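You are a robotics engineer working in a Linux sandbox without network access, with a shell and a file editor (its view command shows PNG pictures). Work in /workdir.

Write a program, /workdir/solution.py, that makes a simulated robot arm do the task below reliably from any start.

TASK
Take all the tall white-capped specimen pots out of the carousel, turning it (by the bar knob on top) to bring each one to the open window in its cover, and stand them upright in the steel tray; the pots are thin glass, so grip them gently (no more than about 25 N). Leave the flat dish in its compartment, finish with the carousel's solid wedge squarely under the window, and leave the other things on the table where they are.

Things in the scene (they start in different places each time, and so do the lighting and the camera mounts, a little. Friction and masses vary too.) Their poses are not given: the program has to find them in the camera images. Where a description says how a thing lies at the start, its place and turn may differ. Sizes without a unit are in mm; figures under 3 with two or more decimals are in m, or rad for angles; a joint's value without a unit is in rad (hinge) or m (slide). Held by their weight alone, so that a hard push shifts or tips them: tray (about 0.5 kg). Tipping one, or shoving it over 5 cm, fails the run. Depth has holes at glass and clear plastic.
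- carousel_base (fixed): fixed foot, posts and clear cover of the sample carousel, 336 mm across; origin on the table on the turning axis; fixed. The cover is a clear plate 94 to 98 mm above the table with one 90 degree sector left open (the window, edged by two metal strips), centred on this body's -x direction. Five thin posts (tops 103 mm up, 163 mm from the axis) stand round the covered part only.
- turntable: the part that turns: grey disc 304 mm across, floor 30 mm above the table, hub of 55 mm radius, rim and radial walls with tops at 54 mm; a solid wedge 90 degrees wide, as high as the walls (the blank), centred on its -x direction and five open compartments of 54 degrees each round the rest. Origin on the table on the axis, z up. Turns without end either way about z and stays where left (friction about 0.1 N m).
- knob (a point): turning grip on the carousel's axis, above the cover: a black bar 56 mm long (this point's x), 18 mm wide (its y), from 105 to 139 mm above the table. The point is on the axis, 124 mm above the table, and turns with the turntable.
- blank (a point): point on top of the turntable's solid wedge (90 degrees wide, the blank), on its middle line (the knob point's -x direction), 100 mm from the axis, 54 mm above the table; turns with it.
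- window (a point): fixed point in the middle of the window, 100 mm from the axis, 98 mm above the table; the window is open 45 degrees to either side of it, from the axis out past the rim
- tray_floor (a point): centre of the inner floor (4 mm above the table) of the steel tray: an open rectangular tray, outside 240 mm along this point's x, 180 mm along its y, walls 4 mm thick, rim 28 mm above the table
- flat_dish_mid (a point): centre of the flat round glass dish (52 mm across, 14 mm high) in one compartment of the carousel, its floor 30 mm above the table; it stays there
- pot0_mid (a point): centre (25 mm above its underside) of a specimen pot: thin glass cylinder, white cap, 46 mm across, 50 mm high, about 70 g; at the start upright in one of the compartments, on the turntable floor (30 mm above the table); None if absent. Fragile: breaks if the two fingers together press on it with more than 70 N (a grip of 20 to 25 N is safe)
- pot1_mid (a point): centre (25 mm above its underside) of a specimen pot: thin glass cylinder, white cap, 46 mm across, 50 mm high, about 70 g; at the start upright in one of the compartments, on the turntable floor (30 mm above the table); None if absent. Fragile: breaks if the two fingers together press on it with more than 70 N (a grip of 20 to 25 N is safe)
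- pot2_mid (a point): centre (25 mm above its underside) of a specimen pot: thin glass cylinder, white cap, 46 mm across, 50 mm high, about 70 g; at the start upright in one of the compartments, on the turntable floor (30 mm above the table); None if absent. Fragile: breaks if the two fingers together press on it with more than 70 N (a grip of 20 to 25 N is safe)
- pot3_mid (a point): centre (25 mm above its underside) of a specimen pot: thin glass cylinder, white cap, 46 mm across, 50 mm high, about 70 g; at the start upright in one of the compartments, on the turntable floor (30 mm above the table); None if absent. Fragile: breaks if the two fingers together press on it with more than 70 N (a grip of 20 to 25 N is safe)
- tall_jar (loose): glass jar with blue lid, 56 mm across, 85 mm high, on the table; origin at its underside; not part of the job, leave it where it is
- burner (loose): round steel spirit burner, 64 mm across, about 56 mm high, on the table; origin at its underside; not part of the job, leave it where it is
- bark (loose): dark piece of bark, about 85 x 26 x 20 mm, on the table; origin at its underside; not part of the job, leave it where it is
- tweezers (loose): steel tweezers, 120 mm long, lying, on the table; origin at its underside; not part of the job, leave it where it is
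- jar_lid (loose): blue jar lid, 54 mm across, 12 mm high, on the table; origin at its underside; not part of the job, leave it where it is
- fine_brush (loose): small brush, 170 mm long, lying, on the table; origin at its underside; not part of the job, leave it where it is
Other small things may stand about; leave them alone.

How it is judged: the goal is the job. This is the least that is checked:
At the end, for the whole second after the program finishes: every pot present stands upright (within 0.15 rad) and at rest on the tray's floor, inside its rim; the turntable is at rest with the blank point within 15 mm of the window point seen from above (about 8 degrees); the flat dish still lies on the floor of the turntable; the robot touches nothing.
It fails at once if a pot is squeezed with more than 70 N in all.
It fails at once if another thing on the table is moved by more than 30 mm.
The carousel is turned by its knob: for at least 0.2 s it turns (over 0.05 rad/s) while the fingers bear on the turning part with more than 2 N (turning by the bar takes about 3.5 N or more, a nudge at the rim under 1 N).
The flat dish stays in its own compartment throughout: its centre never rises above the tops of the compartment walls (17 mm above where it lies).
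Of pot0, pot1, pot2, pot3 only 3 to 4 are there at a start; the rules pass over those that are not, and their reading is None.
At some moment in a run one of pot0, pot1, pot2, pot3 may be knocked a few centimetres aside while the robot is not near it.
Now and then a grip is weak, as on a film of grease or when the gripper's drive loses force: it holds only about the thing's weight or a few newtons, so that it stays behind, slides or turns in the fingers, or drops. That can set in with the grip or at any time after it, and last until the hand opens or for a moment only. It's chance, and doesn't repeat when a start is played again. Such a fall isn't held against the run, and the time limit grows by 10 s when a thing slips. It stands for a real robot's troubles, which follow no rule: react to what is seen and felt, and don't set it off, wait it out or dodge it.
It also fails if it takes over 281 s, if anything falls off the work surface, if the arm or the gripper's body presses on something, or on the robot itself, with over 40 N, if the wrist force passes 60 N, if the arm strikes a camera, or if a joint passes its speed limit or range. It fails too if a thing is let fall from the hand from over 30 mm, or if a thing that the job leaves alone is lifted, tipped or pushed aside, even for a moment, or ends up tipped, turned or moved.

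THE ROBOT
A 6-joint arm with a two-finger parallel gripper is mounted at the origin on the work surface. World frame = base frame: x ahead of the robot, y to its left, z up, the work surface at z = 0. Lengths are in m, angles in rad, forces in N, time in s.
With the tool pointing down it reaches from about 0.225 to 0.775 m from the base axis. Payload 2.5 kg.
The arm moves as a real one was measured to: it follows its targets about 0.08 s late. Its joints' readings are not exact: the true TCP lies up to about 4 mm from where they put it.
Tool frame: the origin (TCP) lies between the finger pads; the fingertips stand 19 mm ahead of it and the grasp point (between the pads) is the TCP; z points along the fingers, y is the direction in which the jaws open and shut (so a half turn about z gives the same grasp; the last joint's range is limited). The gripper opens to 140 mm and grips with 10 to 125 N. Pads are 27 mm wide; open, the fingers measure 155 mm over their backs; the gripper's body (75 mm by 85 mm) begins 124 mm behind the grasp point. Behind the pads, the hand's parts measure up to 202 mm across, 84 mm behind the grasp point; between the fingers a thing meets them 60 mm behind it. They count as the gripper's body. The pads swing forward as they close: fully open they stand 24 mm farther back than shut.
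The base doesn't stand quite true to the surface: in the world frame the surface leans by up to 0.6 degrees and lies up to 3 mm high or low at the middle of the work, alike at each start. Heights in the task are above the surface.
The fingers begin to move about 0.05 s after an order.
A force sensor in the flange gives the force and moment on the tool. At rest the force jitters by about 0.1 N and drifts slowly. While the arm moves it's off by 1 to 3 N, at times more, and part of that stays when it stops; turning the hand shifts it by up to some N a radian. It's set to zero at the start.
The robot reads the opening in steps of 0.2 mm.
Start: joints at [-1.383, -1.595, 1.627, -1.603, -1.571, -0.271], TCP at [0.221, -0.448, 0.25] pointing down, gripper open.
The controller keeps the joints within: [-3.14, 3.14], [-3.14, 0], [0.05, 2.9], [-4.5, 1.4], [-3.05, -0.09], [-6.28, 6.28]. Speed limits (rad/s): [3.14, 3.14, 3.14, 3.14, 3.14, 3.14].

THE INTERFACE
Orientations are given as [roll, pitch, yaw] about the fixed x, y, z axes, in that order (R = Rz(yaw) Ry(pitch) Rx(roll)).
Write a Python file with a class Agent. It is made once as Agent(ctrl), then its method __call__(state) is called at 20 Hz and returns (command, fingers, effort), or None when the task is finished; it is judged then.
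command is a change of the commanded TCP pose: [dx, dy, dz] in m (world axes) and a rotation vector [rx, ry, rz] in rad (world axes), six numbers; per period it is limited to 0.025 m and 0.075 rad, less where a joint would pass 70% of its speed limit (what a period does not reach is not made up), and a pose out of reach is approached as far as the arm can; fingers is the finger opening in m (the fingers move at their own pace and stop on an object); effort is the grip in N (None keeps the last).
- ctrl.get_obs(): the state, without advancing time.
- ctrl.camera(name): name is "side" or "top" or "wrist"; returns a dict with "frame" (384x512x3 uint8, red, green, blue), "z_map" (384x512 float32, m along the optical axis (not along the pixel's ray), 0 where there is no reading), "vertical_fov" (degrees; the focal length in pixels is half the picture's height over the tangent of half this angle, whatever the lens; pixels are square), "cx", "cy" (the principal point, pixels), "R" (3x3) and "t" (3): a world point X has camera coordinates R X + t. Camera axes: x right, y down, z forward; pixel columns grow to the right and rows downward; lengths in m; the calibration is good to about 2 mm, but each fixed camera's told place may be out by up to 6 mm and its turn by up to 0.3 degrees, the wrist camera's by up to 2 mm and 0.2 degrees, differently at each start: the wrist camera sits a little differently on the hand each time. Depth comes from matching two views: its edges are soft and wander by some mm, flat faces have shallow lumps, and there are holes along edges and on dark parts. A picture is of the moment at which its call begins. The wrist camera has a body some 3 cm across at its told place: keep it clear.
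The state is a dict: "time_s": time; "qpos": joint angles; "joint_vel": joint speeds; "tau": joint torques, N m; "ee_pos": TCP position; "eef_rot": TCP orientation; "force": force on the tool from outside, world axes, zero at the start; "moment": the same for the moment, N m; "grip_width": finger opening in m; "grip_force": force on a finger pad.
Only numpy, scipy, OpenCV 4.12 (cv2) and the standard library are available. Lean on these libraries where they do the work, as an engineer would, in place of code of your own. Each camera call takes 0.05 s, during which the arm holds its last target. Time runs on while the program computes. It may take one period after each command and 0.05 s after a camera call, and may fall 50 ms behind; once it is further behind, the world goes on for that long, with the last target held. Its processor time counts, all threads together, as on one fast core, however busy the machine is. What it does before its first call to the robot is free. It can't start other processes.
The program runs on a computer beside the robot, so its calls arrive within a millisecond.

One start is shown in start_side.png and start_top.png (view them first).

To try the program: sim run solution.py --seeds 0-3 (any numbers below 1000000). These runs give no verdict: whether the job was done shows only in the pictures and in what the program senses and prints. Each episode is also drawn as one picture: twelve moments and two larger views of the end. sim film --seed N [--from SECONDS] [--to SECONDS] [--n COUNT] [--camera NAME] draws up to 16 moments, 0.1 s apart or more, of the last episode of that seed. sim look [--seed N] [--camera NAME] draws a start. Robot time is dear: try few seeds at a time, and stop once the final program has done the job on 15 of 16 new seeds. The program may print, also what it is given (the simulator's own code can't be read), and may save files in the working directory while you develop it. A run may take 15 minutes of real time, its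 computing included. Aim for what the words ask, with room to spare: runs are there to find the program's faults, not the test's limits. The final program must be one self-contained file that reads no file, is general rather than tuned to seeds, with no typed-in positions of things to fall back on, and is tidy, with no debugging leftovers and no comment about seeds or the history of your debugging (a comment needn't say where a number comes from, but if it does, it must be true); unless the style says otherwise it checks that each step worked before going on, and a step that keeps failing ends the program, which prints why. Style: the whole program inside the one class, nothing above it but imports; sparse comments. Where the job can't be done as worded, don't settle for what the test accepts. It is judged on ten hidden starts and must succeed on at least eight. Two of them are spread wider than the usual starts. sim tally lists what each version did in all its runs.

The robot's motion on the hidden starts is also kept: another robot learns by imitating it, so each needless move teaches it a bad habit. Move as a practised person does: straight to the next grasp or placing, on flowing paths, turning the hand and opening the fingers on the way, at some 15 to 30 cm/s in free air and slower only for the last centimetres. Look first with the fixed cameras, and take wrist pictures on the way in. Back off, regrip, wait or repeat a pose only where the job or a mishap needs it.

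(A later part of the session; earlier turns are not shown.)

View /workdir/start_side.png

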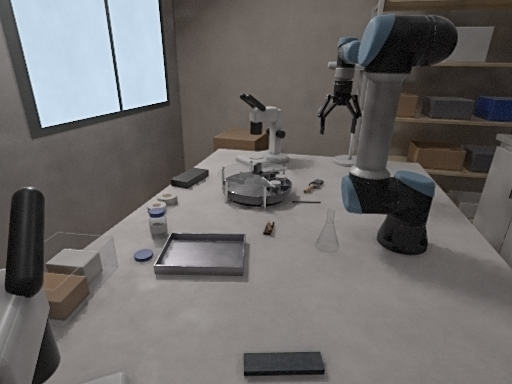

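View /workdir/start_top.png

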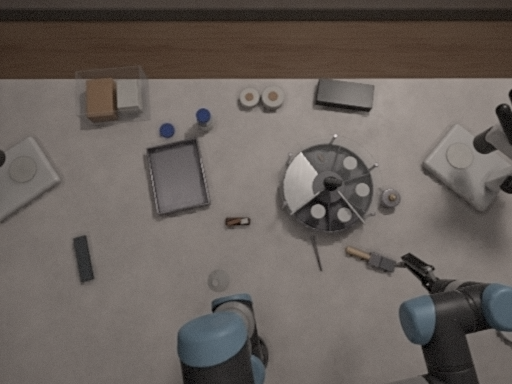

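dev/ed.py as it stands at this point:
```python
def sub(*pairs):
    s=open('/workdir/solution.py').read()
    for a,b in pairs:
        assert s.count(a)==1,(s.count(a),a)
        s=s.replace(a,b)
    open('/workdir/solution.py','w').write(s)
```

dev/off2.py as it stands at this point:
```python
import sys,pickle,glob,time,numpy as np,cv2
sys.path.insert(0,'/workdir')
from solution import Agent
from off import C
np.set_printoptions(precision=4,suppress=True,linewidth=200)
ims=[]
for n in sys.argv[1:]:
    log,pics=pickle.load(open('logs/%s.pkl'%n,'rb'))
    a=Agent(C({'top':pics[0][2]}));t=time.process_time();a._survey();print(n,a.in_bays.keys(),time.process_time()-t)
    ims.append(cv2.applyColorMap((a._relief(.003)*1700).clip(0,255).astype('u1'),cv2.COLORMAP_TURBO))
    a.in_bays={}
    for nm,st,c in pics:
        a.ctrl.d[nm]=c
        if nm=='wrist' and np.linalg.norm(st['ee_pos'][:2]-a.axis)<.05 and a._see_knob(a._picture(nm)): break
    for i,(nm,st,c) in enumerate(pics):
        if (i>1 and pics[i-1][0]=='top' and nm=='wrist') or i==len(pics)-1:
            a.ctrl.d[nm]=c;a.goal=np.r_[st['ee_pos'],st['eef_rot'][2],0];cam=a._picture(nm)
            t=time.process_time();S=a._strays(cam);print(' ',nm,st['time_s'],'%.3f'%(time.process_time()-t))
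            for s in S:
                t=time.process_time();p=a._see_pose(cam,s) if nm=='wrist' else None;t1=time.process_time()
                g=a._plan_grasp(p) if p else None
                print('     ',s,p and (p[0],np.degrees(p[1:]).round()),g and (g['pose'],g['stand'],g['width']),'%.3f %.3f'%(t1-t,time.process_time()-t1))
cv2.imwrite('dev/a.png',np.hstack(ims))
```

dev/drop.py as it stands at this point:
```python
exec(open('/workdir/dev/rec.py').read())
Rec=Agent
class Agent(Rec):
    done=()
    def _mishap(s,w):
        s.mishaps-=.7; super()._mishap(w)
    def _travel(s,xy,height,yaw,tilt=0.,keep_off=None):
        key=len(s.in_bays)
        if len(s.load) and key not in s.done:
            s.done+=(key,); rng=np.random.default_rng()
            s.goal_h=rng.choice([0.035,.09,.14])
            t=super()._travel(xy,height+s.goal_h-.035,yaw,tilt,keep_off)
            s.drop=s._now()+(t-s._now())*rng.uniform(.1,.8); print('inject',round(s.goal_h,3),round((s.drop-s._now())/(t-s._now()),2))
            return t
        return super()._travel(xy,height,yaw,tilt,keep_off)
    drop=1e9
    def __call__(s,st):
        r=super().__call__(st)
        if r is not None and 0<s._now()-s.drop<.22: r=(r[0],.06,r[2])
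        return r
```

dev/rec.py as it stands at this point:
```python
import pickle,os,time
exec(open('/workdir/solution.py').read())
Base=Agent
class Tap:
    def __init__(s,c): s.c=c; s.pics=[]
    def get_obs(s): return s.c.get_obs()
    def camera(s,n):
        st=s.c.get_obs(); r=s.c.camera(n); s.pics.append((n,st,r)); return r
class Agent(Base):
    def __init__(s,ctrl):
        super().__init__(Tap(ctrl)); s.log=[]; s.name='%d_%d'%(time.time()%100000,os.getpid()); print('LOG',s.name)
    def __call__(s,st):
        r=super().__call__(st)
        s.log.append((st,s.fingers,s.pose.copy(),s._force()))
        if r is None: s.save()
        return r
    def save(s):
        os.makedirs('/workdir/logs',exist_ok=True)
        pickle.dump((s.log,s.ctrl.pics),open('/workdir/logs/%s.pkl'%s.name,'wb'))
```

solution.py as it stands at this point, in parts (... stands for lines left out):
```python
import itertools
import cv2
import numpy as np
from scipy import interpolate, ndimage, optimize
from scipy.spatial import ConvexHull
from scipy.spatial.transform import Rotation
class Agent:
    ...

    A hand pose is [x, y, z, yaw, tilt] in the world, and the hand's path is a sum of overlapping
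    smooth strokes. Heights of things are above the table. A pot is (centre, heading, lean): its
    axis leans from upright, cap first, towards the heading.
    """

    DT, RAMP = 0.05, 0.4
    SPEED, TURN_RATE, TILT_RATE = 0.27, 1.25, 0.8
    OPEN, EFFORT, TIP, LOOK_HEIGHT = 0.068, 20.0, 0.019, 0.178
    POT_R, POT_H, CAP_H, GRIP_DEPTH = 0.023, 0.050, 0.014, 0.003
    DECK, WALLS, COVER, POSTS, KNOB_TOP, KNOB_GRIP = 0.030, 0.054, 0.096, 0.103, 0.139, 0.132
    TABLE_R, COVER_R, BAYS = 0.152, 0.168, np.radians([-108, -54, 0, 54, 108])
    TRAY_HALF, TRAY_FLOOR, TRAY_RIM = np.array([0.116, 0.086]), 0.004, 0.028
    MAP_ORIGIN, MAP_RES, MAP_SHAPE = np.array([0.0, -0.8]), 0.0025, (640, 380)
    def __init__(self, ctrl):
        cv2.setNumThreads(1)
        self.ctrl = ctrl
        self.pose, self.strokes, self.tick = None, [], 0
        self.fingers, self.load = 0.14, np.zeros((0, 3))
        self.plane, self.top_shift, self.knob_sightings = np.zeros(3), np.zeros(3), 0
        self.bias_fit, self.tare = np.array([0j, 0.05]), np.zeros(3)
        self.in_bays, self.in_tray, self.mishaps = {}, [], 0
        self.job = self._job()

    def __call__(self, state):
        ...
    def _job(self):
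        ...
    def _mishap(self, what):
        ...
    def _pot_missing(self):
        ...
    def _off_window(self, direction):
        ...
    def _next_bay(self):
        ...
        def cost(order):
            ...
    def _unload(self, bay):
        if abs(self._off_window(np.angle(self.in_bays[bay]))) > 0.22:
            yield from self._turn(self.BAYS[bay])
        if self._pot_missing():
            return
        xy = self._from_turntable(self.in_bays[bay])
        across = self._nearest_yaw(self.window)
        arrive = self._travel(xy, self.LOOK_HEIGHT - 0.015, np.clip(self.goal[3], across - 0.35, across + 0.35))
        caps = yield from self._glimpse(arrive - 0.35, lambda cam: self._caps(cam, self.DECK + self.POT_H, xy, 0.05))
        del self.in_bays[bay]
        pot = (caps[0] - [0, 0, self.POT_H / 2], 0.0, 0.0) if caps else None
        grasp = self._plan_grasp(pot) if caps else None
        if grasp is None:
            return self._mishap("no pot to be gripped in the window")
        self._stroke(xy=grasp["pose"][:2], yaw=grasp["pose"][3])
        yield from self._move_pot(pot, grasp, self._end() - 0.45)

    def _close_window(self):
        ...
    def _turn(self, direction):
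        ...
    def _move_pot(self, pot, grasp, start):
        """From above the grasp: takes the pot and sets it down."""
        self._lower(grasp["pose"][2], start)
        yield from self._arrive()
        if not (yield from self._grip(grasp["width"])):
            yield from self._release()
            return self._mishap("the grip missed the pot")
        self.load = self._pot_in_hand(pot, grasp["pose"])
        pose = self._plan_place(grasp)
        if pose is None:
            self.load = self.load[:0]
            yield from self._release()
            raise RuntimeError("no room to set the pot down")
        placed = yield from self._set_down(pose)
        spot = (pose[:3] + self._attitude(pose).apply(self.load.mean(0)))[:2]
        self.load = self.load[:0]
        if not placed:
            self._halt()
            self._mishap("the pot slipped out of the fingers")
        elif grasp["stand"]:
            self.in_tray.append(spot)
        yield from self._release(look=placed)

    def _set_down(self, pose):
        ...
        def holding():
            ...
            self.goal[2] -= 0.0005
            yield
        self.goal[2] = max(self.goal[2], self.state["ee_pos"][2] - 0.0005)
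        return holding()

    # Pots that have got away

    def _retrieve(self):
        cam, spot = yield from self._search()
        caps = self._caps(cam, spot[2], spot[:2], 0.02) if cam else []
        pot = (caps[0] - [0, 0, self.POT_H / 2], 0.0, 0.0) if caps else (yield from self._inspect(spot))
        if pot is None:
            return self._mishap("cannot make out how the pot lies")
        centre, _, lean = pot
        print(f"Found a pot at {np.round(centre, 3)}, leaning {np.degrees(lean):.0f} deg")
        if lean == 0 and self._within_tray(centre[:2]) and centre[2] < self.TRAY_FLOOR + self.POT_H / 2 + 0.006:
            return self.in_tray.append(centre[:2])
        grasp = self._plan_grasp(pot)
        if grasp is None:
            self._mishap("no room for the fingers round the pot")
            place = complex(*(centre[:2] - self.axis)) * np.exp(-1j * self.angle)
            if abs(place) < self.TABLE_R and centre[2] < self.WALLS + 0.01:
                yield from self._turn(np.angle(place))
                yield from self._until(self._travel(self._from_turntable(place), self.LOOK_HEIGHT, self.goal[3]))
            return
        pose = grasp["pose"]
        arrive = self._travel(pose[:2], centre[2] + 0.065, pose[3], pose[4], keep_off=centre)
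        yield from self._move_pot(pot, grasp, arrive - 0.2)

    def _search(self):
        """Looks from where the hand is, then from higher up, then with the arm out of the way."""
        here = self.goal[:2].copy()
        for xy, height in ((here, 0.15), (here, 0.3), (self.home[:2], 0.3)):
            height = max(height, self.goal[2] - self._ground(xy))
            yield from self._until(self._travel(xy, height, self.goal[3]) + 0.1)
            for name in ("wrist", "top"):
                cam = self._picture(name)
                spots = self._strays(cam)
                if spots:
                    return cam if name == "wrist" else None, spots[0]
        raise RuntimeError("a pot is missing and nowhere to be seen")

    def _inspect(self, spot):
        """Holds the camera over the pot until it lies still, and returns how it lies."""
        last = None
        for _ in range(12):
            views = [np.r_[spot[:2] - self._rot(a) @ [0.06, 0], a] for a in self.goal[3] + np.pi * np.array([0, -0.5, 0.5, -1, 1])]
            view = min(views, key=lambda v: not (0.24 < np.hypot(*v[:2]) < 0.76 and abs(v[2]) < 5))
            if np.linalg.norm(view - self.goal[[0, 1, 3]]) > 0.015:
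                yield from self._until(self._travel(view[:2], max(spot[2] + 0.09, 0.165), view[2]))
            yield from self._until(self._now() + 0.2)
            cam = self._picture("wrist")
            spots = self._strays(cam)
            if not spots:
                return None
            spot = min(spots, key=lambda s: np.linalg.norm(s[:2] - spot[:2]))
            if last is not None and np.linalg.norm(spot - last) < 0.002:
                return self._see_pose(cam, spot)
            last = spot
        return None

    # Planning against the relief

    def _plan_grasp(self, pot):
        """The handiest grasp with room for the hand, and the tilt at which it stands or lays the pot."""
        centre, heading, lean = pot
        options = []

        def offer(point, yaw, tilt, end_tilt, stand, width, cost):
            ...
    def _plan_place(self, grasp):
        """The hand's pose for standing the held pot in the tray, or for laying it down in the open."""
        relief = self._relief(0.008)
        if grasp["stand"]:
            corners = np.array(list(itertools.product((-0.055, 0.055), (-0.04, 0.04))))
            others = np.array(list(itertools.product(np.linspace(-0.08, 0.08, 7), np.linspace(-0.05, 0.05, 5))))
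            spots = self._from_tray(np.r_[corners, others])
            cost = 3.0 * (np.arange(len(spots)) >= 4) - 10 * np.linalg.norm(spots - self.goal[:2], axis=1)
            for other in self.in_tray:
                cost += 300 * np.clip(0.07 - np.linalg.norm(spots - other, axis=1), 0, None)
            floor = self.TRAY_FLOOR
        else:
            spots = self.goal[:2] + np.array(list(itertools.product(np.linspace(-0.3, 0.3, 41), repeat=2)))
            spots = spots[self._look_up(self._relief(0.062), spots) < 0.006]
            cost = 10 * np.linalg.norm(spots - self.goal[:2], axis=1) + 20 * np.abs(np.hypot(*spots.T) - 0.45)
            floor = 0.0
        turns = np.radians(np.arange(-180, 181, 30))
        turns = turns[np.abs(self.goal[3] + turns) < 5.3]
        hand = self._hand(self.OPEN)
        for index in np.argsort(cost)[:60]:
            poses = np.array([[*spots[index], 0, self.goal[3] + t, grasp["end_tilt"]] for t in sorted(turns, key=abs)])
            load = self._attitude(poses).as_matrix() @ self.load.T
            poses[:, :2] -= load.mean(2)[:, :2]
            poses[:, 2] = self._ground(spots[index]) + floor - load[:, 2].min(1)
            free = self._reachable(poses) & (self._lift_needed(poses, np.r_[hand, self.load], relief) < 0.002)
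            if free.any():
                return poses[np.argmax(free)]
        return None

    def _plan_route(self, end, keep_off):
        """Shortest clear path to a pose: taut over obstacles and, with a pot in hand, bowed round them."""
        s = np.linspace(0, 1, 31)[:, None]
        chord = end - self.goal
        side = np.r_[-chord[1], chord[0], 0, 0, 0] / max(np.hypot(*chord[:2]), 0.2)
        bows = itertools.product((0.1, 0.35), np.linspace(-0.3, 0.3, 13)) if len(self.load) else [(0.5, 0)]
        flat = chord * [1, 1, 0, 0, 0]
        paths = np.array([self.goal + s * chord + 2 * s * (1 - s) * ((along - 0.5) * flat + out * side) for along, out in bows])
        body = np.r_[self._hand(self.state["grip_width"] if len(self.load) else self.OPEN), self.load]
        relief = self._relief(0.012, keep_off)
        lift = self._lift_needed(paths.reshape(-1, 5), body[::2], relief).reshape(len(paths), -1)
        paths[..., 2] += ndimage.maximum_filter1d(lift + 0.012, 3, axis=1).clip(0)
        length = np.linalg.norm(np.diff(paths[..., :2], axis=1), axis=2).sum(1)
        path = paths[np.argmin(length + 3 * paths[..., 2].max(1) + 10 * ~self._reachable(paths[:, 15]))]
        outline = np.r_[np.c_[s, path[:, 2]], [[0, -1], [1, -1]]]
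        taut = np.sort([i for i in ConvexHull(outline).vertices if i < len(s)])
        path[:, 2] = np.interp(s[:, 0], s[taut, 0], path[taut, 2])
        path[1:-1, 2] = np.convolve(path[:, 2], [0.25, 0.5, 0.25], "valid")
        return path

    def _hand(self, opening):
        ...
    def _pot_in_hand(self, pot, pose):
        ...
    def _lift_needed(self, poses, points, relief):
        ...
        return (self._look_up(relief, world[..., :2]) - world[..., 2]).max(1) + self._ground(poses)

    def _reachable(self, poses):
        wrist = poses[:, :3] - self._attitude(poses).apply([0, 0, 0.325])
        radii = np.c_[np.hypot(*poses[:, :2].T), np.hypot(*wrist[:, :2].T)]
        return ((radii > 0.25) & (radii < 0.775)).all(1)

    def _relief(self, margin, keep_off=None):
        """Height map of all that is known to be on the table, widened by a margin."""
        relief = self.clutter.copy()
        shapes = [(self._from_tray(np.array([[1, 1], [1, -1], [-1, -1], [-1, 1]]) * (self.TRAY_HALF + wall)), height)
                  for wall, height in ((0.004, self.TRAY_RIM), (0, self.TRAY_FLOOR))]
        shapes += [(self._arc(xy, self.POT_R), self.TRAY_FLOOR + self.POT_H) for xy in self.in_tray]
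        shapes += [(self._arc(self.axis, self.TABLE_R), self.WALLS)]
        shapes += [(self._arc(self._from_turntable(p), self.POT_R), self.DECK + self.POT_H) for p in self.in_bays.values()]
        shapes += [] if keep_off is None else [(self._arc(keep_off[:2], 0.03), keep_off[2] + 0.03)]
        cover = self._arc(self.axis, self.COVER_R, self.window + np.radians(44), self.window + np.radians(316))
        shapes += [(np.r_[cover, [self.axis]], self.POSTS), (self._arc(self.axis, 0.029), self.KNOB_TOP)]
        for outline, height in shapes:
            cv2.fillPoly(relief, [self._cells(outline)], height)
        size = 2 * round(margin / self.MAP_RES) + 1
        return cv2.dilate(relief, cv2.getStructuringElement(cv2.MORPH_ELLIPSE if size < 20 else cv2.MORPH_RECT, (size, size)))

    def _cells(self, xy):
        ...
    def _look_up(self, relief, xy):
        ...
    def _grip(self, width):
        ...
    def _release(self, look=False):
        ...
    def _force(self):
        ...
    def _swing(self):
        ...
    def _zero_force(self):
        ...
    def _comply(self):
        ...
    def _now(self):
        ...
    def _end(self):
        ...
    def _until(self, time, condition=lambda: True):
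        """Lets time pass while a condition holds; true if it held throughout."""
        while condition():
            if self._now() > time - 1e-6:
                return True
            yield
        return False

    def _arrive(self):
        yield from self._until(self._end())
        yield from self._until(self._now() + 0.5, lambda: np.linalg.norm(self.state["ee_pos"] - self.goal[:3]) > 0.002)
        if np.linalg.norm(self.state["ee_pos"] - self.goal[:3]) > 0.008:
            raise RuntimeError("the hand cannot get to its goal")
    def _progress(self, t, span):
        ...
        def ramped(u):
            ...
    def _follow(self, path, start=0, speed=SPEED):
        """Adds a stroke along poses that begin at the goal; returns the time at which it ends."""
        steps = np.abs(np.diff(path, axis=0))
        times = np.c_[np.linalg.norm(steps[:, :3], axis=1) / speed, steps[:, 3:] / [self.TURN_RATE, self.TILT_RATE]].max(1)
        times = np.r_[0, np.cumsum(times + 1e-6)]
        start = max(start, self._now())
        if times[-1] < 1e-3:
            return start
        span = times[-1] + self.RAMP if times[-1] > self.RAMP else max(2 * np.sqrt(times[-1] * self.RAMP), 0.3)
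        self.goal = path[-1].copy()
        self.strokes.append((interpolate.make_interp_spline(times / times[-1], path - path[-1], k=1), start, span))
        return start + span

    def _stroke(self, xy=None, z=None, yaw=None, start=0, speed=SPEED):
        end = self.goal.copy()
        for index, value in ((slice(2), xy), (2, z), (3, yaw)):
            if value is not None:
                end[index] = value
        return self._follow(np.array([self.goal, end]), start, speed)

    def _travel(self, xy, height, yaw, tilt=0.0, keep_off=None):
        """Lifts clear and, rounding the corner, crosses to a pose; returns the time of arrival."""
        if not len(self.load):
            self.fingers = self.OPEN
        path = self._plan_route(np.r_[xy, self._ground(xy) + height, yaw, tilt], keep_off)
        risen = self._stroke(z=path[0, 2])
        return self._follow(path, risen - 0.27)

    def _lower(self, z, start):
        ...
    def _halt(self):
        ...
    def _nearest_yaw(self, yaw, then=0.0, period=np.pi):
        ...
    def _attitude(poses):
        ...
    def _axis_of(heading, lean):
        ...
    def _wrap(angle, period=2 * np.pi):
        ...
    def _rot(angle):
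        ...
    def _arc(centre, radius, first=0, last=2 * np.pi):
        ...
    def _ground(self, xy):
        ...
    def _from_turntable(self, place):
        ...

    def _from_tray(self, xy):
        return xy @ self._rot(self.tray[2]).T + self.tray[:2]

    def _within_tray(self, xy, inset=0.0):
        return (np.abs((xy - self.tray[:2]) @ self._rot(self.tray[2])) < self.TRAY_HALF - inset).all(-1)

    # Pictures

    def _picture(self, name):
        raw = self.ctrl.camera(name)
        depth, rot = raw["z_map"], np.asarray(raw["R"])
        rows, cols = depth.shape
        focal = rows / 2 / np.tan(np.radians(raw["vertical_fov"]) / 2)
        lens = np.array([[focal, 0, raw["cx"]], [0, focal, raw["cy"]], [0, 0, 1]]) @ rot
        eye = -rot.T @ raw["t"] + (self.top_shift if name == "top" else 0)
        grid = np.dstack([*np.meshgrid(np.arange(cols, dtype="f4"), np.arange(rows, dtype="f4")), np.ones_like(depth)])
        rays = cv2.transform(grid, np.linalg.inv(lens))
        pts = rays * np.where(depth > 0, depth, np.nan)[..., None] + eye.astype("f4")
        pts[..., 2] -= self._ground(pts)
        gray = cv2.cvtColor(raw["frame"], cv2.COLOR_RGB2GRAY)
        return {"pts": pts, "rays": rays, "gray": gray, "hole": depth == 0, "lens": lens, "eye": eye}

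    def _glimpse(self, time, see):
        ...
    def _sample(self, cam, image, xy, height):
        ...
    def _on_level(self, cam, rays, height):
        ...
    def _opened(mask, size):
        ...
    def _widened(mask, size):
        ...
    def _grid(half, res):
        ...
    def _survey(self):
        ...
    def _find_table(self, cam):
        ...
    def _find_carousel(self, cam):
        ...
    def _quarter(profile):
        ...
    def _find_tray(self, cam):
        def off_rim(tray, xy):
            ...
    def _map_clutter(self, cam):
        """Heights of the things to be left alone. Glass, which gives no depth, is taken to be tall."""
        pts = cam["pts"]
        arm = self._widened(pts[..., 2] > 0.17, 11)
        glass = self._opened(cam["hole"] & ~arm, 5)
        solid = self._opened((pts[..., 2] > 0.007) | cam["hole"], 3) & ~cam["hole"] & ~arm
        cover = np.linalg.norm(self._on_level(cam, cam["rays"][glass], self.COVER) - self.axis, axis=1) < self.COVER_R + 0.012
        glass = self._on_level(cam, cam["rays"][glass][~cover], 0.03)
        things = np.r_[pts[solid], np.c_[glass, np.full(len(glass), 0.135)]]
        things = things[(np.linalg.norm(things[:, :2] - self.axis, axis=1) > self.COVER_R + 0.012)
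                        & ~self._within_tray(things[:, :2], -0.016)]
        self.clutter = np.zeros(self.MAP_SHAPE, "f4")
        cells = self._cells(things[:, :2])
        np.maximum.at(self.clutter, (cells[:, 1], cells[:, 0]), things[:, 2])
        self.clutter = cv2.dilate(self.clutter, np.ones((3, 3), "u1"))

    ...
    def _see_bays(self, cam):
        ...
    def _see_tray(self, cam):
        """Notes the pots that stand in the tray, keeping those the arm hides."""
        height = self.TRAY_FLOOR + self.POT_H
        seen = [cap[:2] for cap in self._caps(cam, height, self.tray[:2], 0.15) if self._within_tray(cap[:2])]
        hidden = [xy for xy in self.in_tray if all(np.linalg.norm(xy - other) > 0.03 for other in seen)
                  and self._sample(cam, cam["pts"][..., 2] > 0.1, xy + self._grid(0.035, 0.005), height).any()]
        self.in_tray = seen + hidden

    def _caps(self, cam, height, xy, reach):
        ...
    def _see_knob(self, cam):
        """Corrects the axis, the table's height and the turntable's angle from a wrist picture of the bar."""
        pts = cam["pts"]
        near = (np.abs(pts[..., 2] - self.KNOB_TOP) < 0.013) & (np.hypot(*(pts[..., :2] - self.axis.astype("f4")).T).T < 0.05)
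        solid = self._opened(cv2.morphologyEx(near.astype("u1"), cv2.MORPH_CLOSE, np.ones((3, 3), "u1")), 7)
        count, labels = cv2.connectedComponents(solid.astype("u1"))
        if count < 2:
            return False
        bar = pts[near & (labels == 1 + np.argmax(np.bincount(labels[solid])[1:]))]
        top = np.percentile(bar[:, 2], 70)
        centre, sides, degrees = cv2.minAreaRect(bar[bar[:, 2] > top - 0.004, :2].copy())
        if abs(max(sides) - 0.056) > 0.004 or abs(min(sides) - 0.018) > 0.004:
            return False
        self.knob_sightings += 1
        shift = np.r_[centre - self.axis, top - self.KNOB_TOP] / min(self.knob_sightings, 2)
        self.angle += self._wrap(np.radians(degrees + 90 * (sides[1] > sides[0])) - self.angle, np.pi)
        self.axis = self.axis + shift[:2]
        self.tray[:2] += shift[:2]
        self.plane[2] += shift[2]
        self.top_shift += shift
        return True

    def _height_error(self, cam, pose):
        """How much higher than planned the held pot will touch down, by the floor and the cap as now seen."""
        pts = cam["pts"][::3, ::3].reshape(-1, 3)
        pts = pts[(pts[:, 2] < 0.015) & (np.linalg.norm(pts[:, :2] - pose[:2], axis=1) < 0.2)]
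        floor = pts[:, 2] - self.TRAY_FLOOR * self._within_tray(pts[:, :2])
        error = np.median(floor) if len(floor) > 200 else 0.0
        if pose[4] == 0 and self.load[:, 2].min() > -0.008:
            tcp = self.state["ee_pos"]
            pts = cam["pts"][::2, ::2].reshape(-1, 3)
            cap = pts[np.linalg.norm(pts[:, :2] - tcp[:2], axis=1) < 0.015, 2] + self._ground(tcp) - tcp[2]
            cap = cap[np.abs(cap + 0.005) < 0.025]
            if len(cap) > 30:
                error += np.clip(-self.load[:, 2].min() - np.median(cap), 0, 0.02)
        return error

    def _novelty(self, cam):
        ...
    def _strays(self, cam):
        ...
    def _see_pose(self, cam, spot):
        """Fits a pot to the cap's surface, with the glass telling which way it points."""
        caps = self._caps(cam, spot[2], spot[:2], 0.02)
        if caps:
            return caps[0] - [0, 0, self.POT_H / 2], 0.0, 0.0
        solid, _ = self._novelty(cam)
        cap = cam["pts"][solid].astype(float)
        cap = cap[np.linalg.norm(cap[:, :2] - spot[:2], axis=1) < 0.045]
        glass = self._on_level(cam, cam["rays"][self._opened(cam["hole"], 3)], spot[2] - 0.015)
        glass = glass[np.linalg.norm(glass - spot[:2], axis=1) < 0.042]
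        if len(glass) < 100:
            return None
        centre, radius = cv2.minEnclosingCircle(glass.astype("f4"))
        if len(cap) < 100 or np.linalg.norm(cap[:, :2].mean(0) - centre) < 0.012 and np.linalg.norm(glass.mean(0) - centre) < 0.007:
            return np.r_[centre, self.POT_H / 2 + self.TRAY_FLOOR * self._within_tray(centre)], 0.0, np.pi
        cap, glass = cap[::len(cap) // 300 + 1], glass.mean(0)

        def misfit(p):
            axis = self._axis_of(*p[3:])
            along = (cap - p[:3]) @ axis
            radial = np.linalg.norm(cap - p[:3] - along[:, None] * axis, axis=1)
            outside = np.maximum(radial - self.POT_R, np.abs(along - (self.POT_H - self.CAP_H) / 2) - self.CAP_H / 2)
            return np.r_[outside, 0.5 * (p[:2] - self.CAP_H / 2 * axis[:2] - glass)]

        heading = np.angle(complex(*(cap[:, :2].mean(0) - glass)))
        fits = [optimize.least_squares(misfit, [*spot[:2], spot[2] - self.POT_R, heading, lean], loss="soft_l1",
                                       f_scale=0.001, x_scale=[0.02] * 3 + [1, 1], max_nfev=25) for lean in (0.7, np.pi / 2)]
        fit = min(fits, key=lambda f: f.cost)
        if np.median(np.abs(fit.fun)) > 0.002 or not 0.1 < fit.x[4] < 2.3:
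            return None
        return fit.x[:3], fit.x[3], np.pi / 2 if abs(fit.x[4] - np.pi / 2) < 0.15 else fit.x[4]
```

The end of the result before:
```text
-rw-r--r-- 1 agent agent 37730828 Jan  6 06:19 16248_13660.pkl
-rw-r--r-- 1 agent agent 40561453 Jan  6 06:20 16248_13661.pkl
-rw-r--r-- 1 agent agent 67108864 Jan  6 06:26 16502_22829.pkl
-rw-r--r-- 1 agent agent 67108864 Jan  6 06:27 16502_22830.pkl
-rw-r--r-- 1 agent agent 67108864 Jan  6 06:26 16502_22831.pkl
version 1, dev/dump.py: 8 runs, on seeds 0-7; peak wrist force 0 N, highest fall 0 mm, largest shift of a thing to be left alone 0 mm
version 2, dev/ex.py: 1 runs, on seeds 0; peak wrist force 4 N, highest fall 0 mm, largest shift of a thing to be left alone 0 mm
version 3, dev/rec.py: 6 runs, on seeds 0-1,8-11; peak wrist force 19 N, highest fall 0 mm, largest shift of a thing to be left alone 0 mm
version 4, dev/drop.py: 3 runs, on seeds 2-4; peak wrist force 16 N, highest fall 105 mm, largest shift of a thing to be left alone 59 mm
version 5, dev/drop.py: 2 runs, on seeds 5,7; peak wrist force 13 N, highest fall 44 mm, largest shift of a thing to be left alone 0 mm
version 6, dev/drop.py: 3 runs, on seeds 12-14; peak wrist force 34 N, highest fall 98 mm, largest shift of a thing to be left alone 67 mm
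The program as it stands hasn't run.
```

```bash
cd /workdir; rm logs/16502*; cat > dev/e3.py <<'E'
from ed import sub
s=open('/workdir/solution.py').read()
a=s.index("    def _retrieve(self):"); b=s.index("    def _inspect(self")
sub((s[a:b],'''    def _retrieve(self):
        cam, spot = yield from self._search()
        if not self._pot_missing():
            return
        caps = self._caps(cam, spot[2], spot[:2], 0.02) if cam else []
        pot = self._standing(caps[0]) if caps else (yield from self._inspect(spot))
        if pot is None:
            return self._mishap("cannot make out how the pot lies") if self._pot_missing() else None
        centre, _, lean = pot
        print(f"Found a pot at {np.round(centre, 3)}, leaning {np.degrees(lean):.0f} deg")
        grasp = self._plan_grasp(pot)
        self.keep_off = [centre]
        if grasp is None:
            self._mishap("no room for the fingers round the pot")
            yield from self._make_room(centre)
        else:
            pose = grasp["pose"]
            arrive = self._travel(pose[:2], centre[2] + 0.06, pose[3], pose[4])
            self.keep_off = []
            yield from self._move_pot(pot, grasp, arrive - 0.2)
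        self.keep_off = []

    def _make_room(self, centre):
        """Turns a pot in the carousel to the middle of the window, or takes away its neighbour in the tray."""
        place = complex(*(centre[:2] - self.axis)) * np.exp(-1j * self.angle)
        if abs(place) < self.TABLE_R and centre[2] < self.WALLS + 0.01:
            yield from self._turn(np.angle(place))
            self._travel(self._from_turntable(place), self.LOOK_HEIGHT, self.goal[3])
            return
        self.in_tray.sort(key=lambda xy: np.linalg.norm(xy - centre[:2]))
        for index, xy in enumerate(list(self.in_tray)):
            del self.in_tray[index]
            pot = self._standing(np.r_[xy, self.TRAY_FLOOR + self.POT_H])
            grasp = self._plan_grasp(pot) if np.linalg.norm(xy - centre[:2]) < 0.075 else None
            if grasp:
                arrive = self._travel(xy, 0.1, grasp["pose"][3])
                yield from self._move_pot(pot, grasp, arrive - 0.2)
                self._travel(centre[:2], self.LOOK_HEIGHT, self.goal[3])
                return
            self.in_tray.insert(index, xy)

    def _search(self):
        """Looks from where the hand is, then from higher up, then with the arm out of the way."""
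        here = self.goal[:2].copy()
        for xy, height in ((here, 0.14), (here, 0.3), (self.home[:2], 0.3)):
            self._travel(xy, max(height, self.goal[2] - self._ground(xy)), self.goal[3])
            yield from self._until(self._end() + 0.1)
            for name in ("wrist", "top"):
                cam = self._picture(name)
                self._see_tray(cam)
                spots = self._strays(cam)
                if spots or not self._pot_missing():
                    return cam if name == "wrist" else None, spots[0] if spots else None
        raise RuntimeError("a pot is missing and nowhere to be seen")

'''),
('''            cam = self._picture("wrist")
            spots = self._strays(cam)
            if not spots:''','''            cam = self._picture("wrist")
            self._see_tray(cam)
            spots = self._strays(cam)
            if not spots or not self._pot_missing():'''),
("self.in_bays, self.in_tray, self.mishaps = {}, [], 0","self.in_bays, self.in_tray, self.keep_off, self.mishaps = {}, [], [], 0"),
("def _plan_route(self, end, keep_off):","def _plan_route(self, end):"),
("self._relief(0.012, keep_off)","self._relief(0.012)"),
("def _relief(self, margin, keep_off=None):","def _relief(self, margin):"),
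("        shapes += [] if keep_off is None else [(self._arc(keep_off[:2], 0.03), keep_off[2] + 0.03)]\n","        shapes += [(self._arc(centre[:2], 0.028), centre[2] + 0.028) for centre in self.keep_off]\n"),
("tilt=0.0, keep_off=None):","tilt=0.0):"),
("yaw, tilt], keep_off)","yaw, tilt])"),
('''            for other in self.in_tray:
                cost += 300 * np.clip(0.07 - np.linalg.norm(spots - other, axis=1), 0, None)
            floor = self.TRAY_FLOOR
''','''            for other, gap in [(xy, 0.07) for xy in self.in_tray] + [(centre[:2], 0.11) for centre in self.keep_off]:
                cost += 300 * np.clip(gap - np.linalg.norm(spots - other, axis=1), 0, None)
'''),
('''            cost = 10 * np.linalg.norm(spots - self.goal[:2], axis=1) + 20 * np.abs(np.hypot(*spots.T) - 0.45)
            floor = 0.0
''','''            cost = sum(np.linalg.norm(spots - xy, axis=1) for xy in (self.goal[:2], self.tray[:2]))
            cost += np.abs(np.hypot(*spots.T) - 0.45)
'''),
("self._ground(spots[index]) + floor - load","self._ground(spots[index]) + self._floor(spots[index]) - load"),
('''    # Pictures
''','''    def _floor(self, xy):
        return self.TRAY_FLOOR * self._within_tray(xy)

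    def _standing(self, cap):
        return cap - [0, 0, self.POT_H / 2], 0.0, 0.0

    # Pictures
'''),
("self.POT_H / 2 + self.TRAY_FLOOR * self._within_tray(centre)]","self.POT_H / 2 + self._floor(np.array(centre))]"),
("pts[:, 2] - self.TRAY_FLOOR * self._within_tray(pts[:, :2])","pts[:, 2] - self._floor(pts[:, :2])"),
("            return caps[0] - [0, 0, self.POT_H / 2], 0.0, 0.0\n","            return self._standing(caps[0])\n"),
('''        pot = (caps[0] - [0, 0, self.POT_H / 2], 0.0, 0.0) if caps else None
''','''        if caps and not self.knob_sightings:
            self._shift(np.r_[caps[0][:2] - xy, 0])
        pot = self._standing(caps[0]) if caps else None
'''),
('''        shift = np.r_[centre - self.axis, top - self.KNOB_TOP] / min(self.knob_sightings, 2)
''','''        self._shift(np.r_[centre - self.axis, top - self.KNOB_TOP] / min(self.knob_sightings, 2))
'''),
('''        self.axis = self.axis + shift[:2]
        self.tray[:2] += shift[:2]
        self.plane[2] += shift[2]
        self.top_shift += shift
        return True
''','''        return True

    def _shift(self, shift):
        """Moves all that the top camera has told into line with the wrist camera."""
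        self.axis = self.axis + shift[:2]
        self.tray[:2] += shift[:2]
        self.plane[2] += shift[2]
        self.top_shift += shift
'''),
('''        gray = cv2.cvtColor(raw''','''        if name == "wrist" and not self.top_shift.any():
            rise = np.median(pts[np.abs(pts[..., 2]) < 0.018, 2])
            self._shift(np.array([0, 0, rise]))
            pts[..., 2] -= rise
        gray = cv2.cvtColor(raw'''),
('''        things = np.r_[pts[solid], np.c_''','''        gray = cv2.blur(cam["gray"], (2, 2))
        thin = (np.abs(gray / (cv2.medianBlur(gray, 15) + 1.0) - 1) > 0.12) & (np.abs(pts[..., 2]) < 0.01)
        things = np.r_[pts[solid], pts[thin] * [1, 1, 0] + [0, 0, 0.007], np.c_'''),
('''        """Heights of the things to be left alone. Glass, which gives no depth, is taken to be tall."""''','''        """Heights of the things to be left alone. Glass gives no depth and counts as tall; thin things show in shade only."""'''),
('''        glass = glass[np.linalg.norm(glass - spot[:2], axis=1) < 0.042]
''','''        glass = glass[np.linalg.norm(glass - spot[:2], axis=1) < 0.042]
        for xy in self.in_tray:
            glass = glass[np.linalg.norm(glass - xy, axis=1) > 0.028]
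'''),
("        times = np.r_[0, np.cumsum(times + 1e-6)]\n","        times = np.r_[0, np.cumsum(times * (1 + np.abs(path[1:, 4])) + 1e-6)]\n"),
("self.TURN_RATE, self.TILT_RATE]].max","self.TURN_RATE, self.TILT_RATE]].max"),
("0.27, 1.25, 0.8","0.27, 1.25, 1.0"),
('''        seen = [cap[:2] for cap in self._caps(cam, height, self.tray[:2], 0.15) if self._within_tray(cap[:2])]
''','''        caps = self._caps(cam, height, self.tray[:2], 0.15)
        seen = [cap[:2] for cap in caps if self._within_tray(cap[:2], 0.008) and cap[2] < height + 0.008]
'''),
('''        if not (yield from self._grip(grasp["width"])):
''','''        held = yield from self._grip(grasp["width"])
        self.in_tray = [xy for xy in self.in_tray if np.linalg.norm(xy - pot[0][:2]) > 0.03]
        if not held:
'''),
)
E
python3 dev/e3.py
python3 - <<'E'
s=open('/workdir/dev/rec.py').read()
s=s.replace("pickle.dump((s.log,s.ctrl.pics),","pickle.dump((s.log,s.ctrl.pics[:1]+s.ctrl.pics[1:][-42:]),")
open('/workdir/dev/rec.py','w').write(s)
s=open('/workdir/dev/drop.py').read()
s=s.replace(",keep_off=None","").replace(",keep_off","").replace("s.mishaps-=.7","s.mishaps-=.2")
open('/workdir/dev/drop.py','w').write(s)
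E
python3 dev/off2.py 15602_6041 15602_6042 15602_6044 15827_10825 | cut -c1-110 | tail -30
```

View /workdir/dev/a.png

```text
      [ 0.4419 -0.1086  0.076 ] (array([ 0.4591, -0.1029,  0.0519]), array([-177.,   90.])) None 0.109 0.007
  wrist 20.3 0.025
      [0.5982 0.1568 0.0445] (array([0.5987, 0.1583, 0.0226]), array([95., 90.])) (array([0.5987, 0.1583, 0.04
  wrist 29.95 0.020
      [0.4828 0.1589 0.0506] None None 0.075 0.000
      [0.6698 0.1586 0.0449] (array([0.6713, 0.1577, 0.0234]), array([88., 90.])) (array([ 0.6713,  0.1577,  0
  wrist 39.55 0.021
      [0.4923 0.3193 0.0491] (array([0.4913, 0.3193, 0.027 ]), array([95., 90.])) (array([0.4913, 0.3193, 0.04
      [0.4752 0.1572 0.0517] (array([0.4755, 0.157 , 0.0261]), array([0., 0.])) (array([0.4755, 0.157 , 0.0439
      [0.6513 0.1563 0.05  ] (array([0.6531, 0.1578, 0.025 ]), array([  0., 180.])) (array([0.6531, 0.1578, 0.
  top 45.1 0.026
      [0.4743 0.1541 0.0501] None None 0.000 0.000
      [0.6682 0.1556 0.0437] None None 0.000 0.000
      [0.4729 0.3175 0.0473] None None 0.000 0.000
15827_10825 dict_keys([0, 2, 3, 4]) 0.12736428400000044
  wrist 10.8 0.016
      [0.5643 0.258  0.0541] (array([0.5644, 0.2582, 0.0287]), array([0., 0.])) (array([ 0.5644,  0.2582,  0.0
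  wrist 21.2 0.010
      [0.5618 0.2579 0.0529] (array([0.561 , 0.259 , 0.0274]), array([0., 0.])) (array([ 0.561 ,  0.259 ,  0.0
  wrist 31.75 0.017
      [0.4789 0.2476 0.0543] None None 0.057 0.000
      [0.5653 0.2593 0.0534] (array([0.5653, 0.2591, 0.028 ]), array([0., 0.])) (array([ 0.5653,  0.2591,  0.0
  wrist 43.3 0.017
      [0.4696 0.2114 0.0543] (array([0.4689, 0.2107, 0.0289]), array([0., 0.])) (array([0.4689, 0.2107, 0.0482
      [0.4178 0.2605 0.0487] (array([0.4178, 0.26  , 0.0259]), array([-111.,   90.])) (array([0.4178, 0.26  , 
      [0.5621 0.2586 0.0536] (array([0.5622, 0.2586, 0.0281]), array([0., 0.])) (array([0.5622, 0.2586, 0.0485
  top 48.5 0.018
      [0.467  0.2139 0.0528] None None 0.000 0.000
      [0.5604 0.2595 0.0532] None None 0.000 0.000
      [0.4142 0.2668 0.0457] None None 0.000 0.000
```

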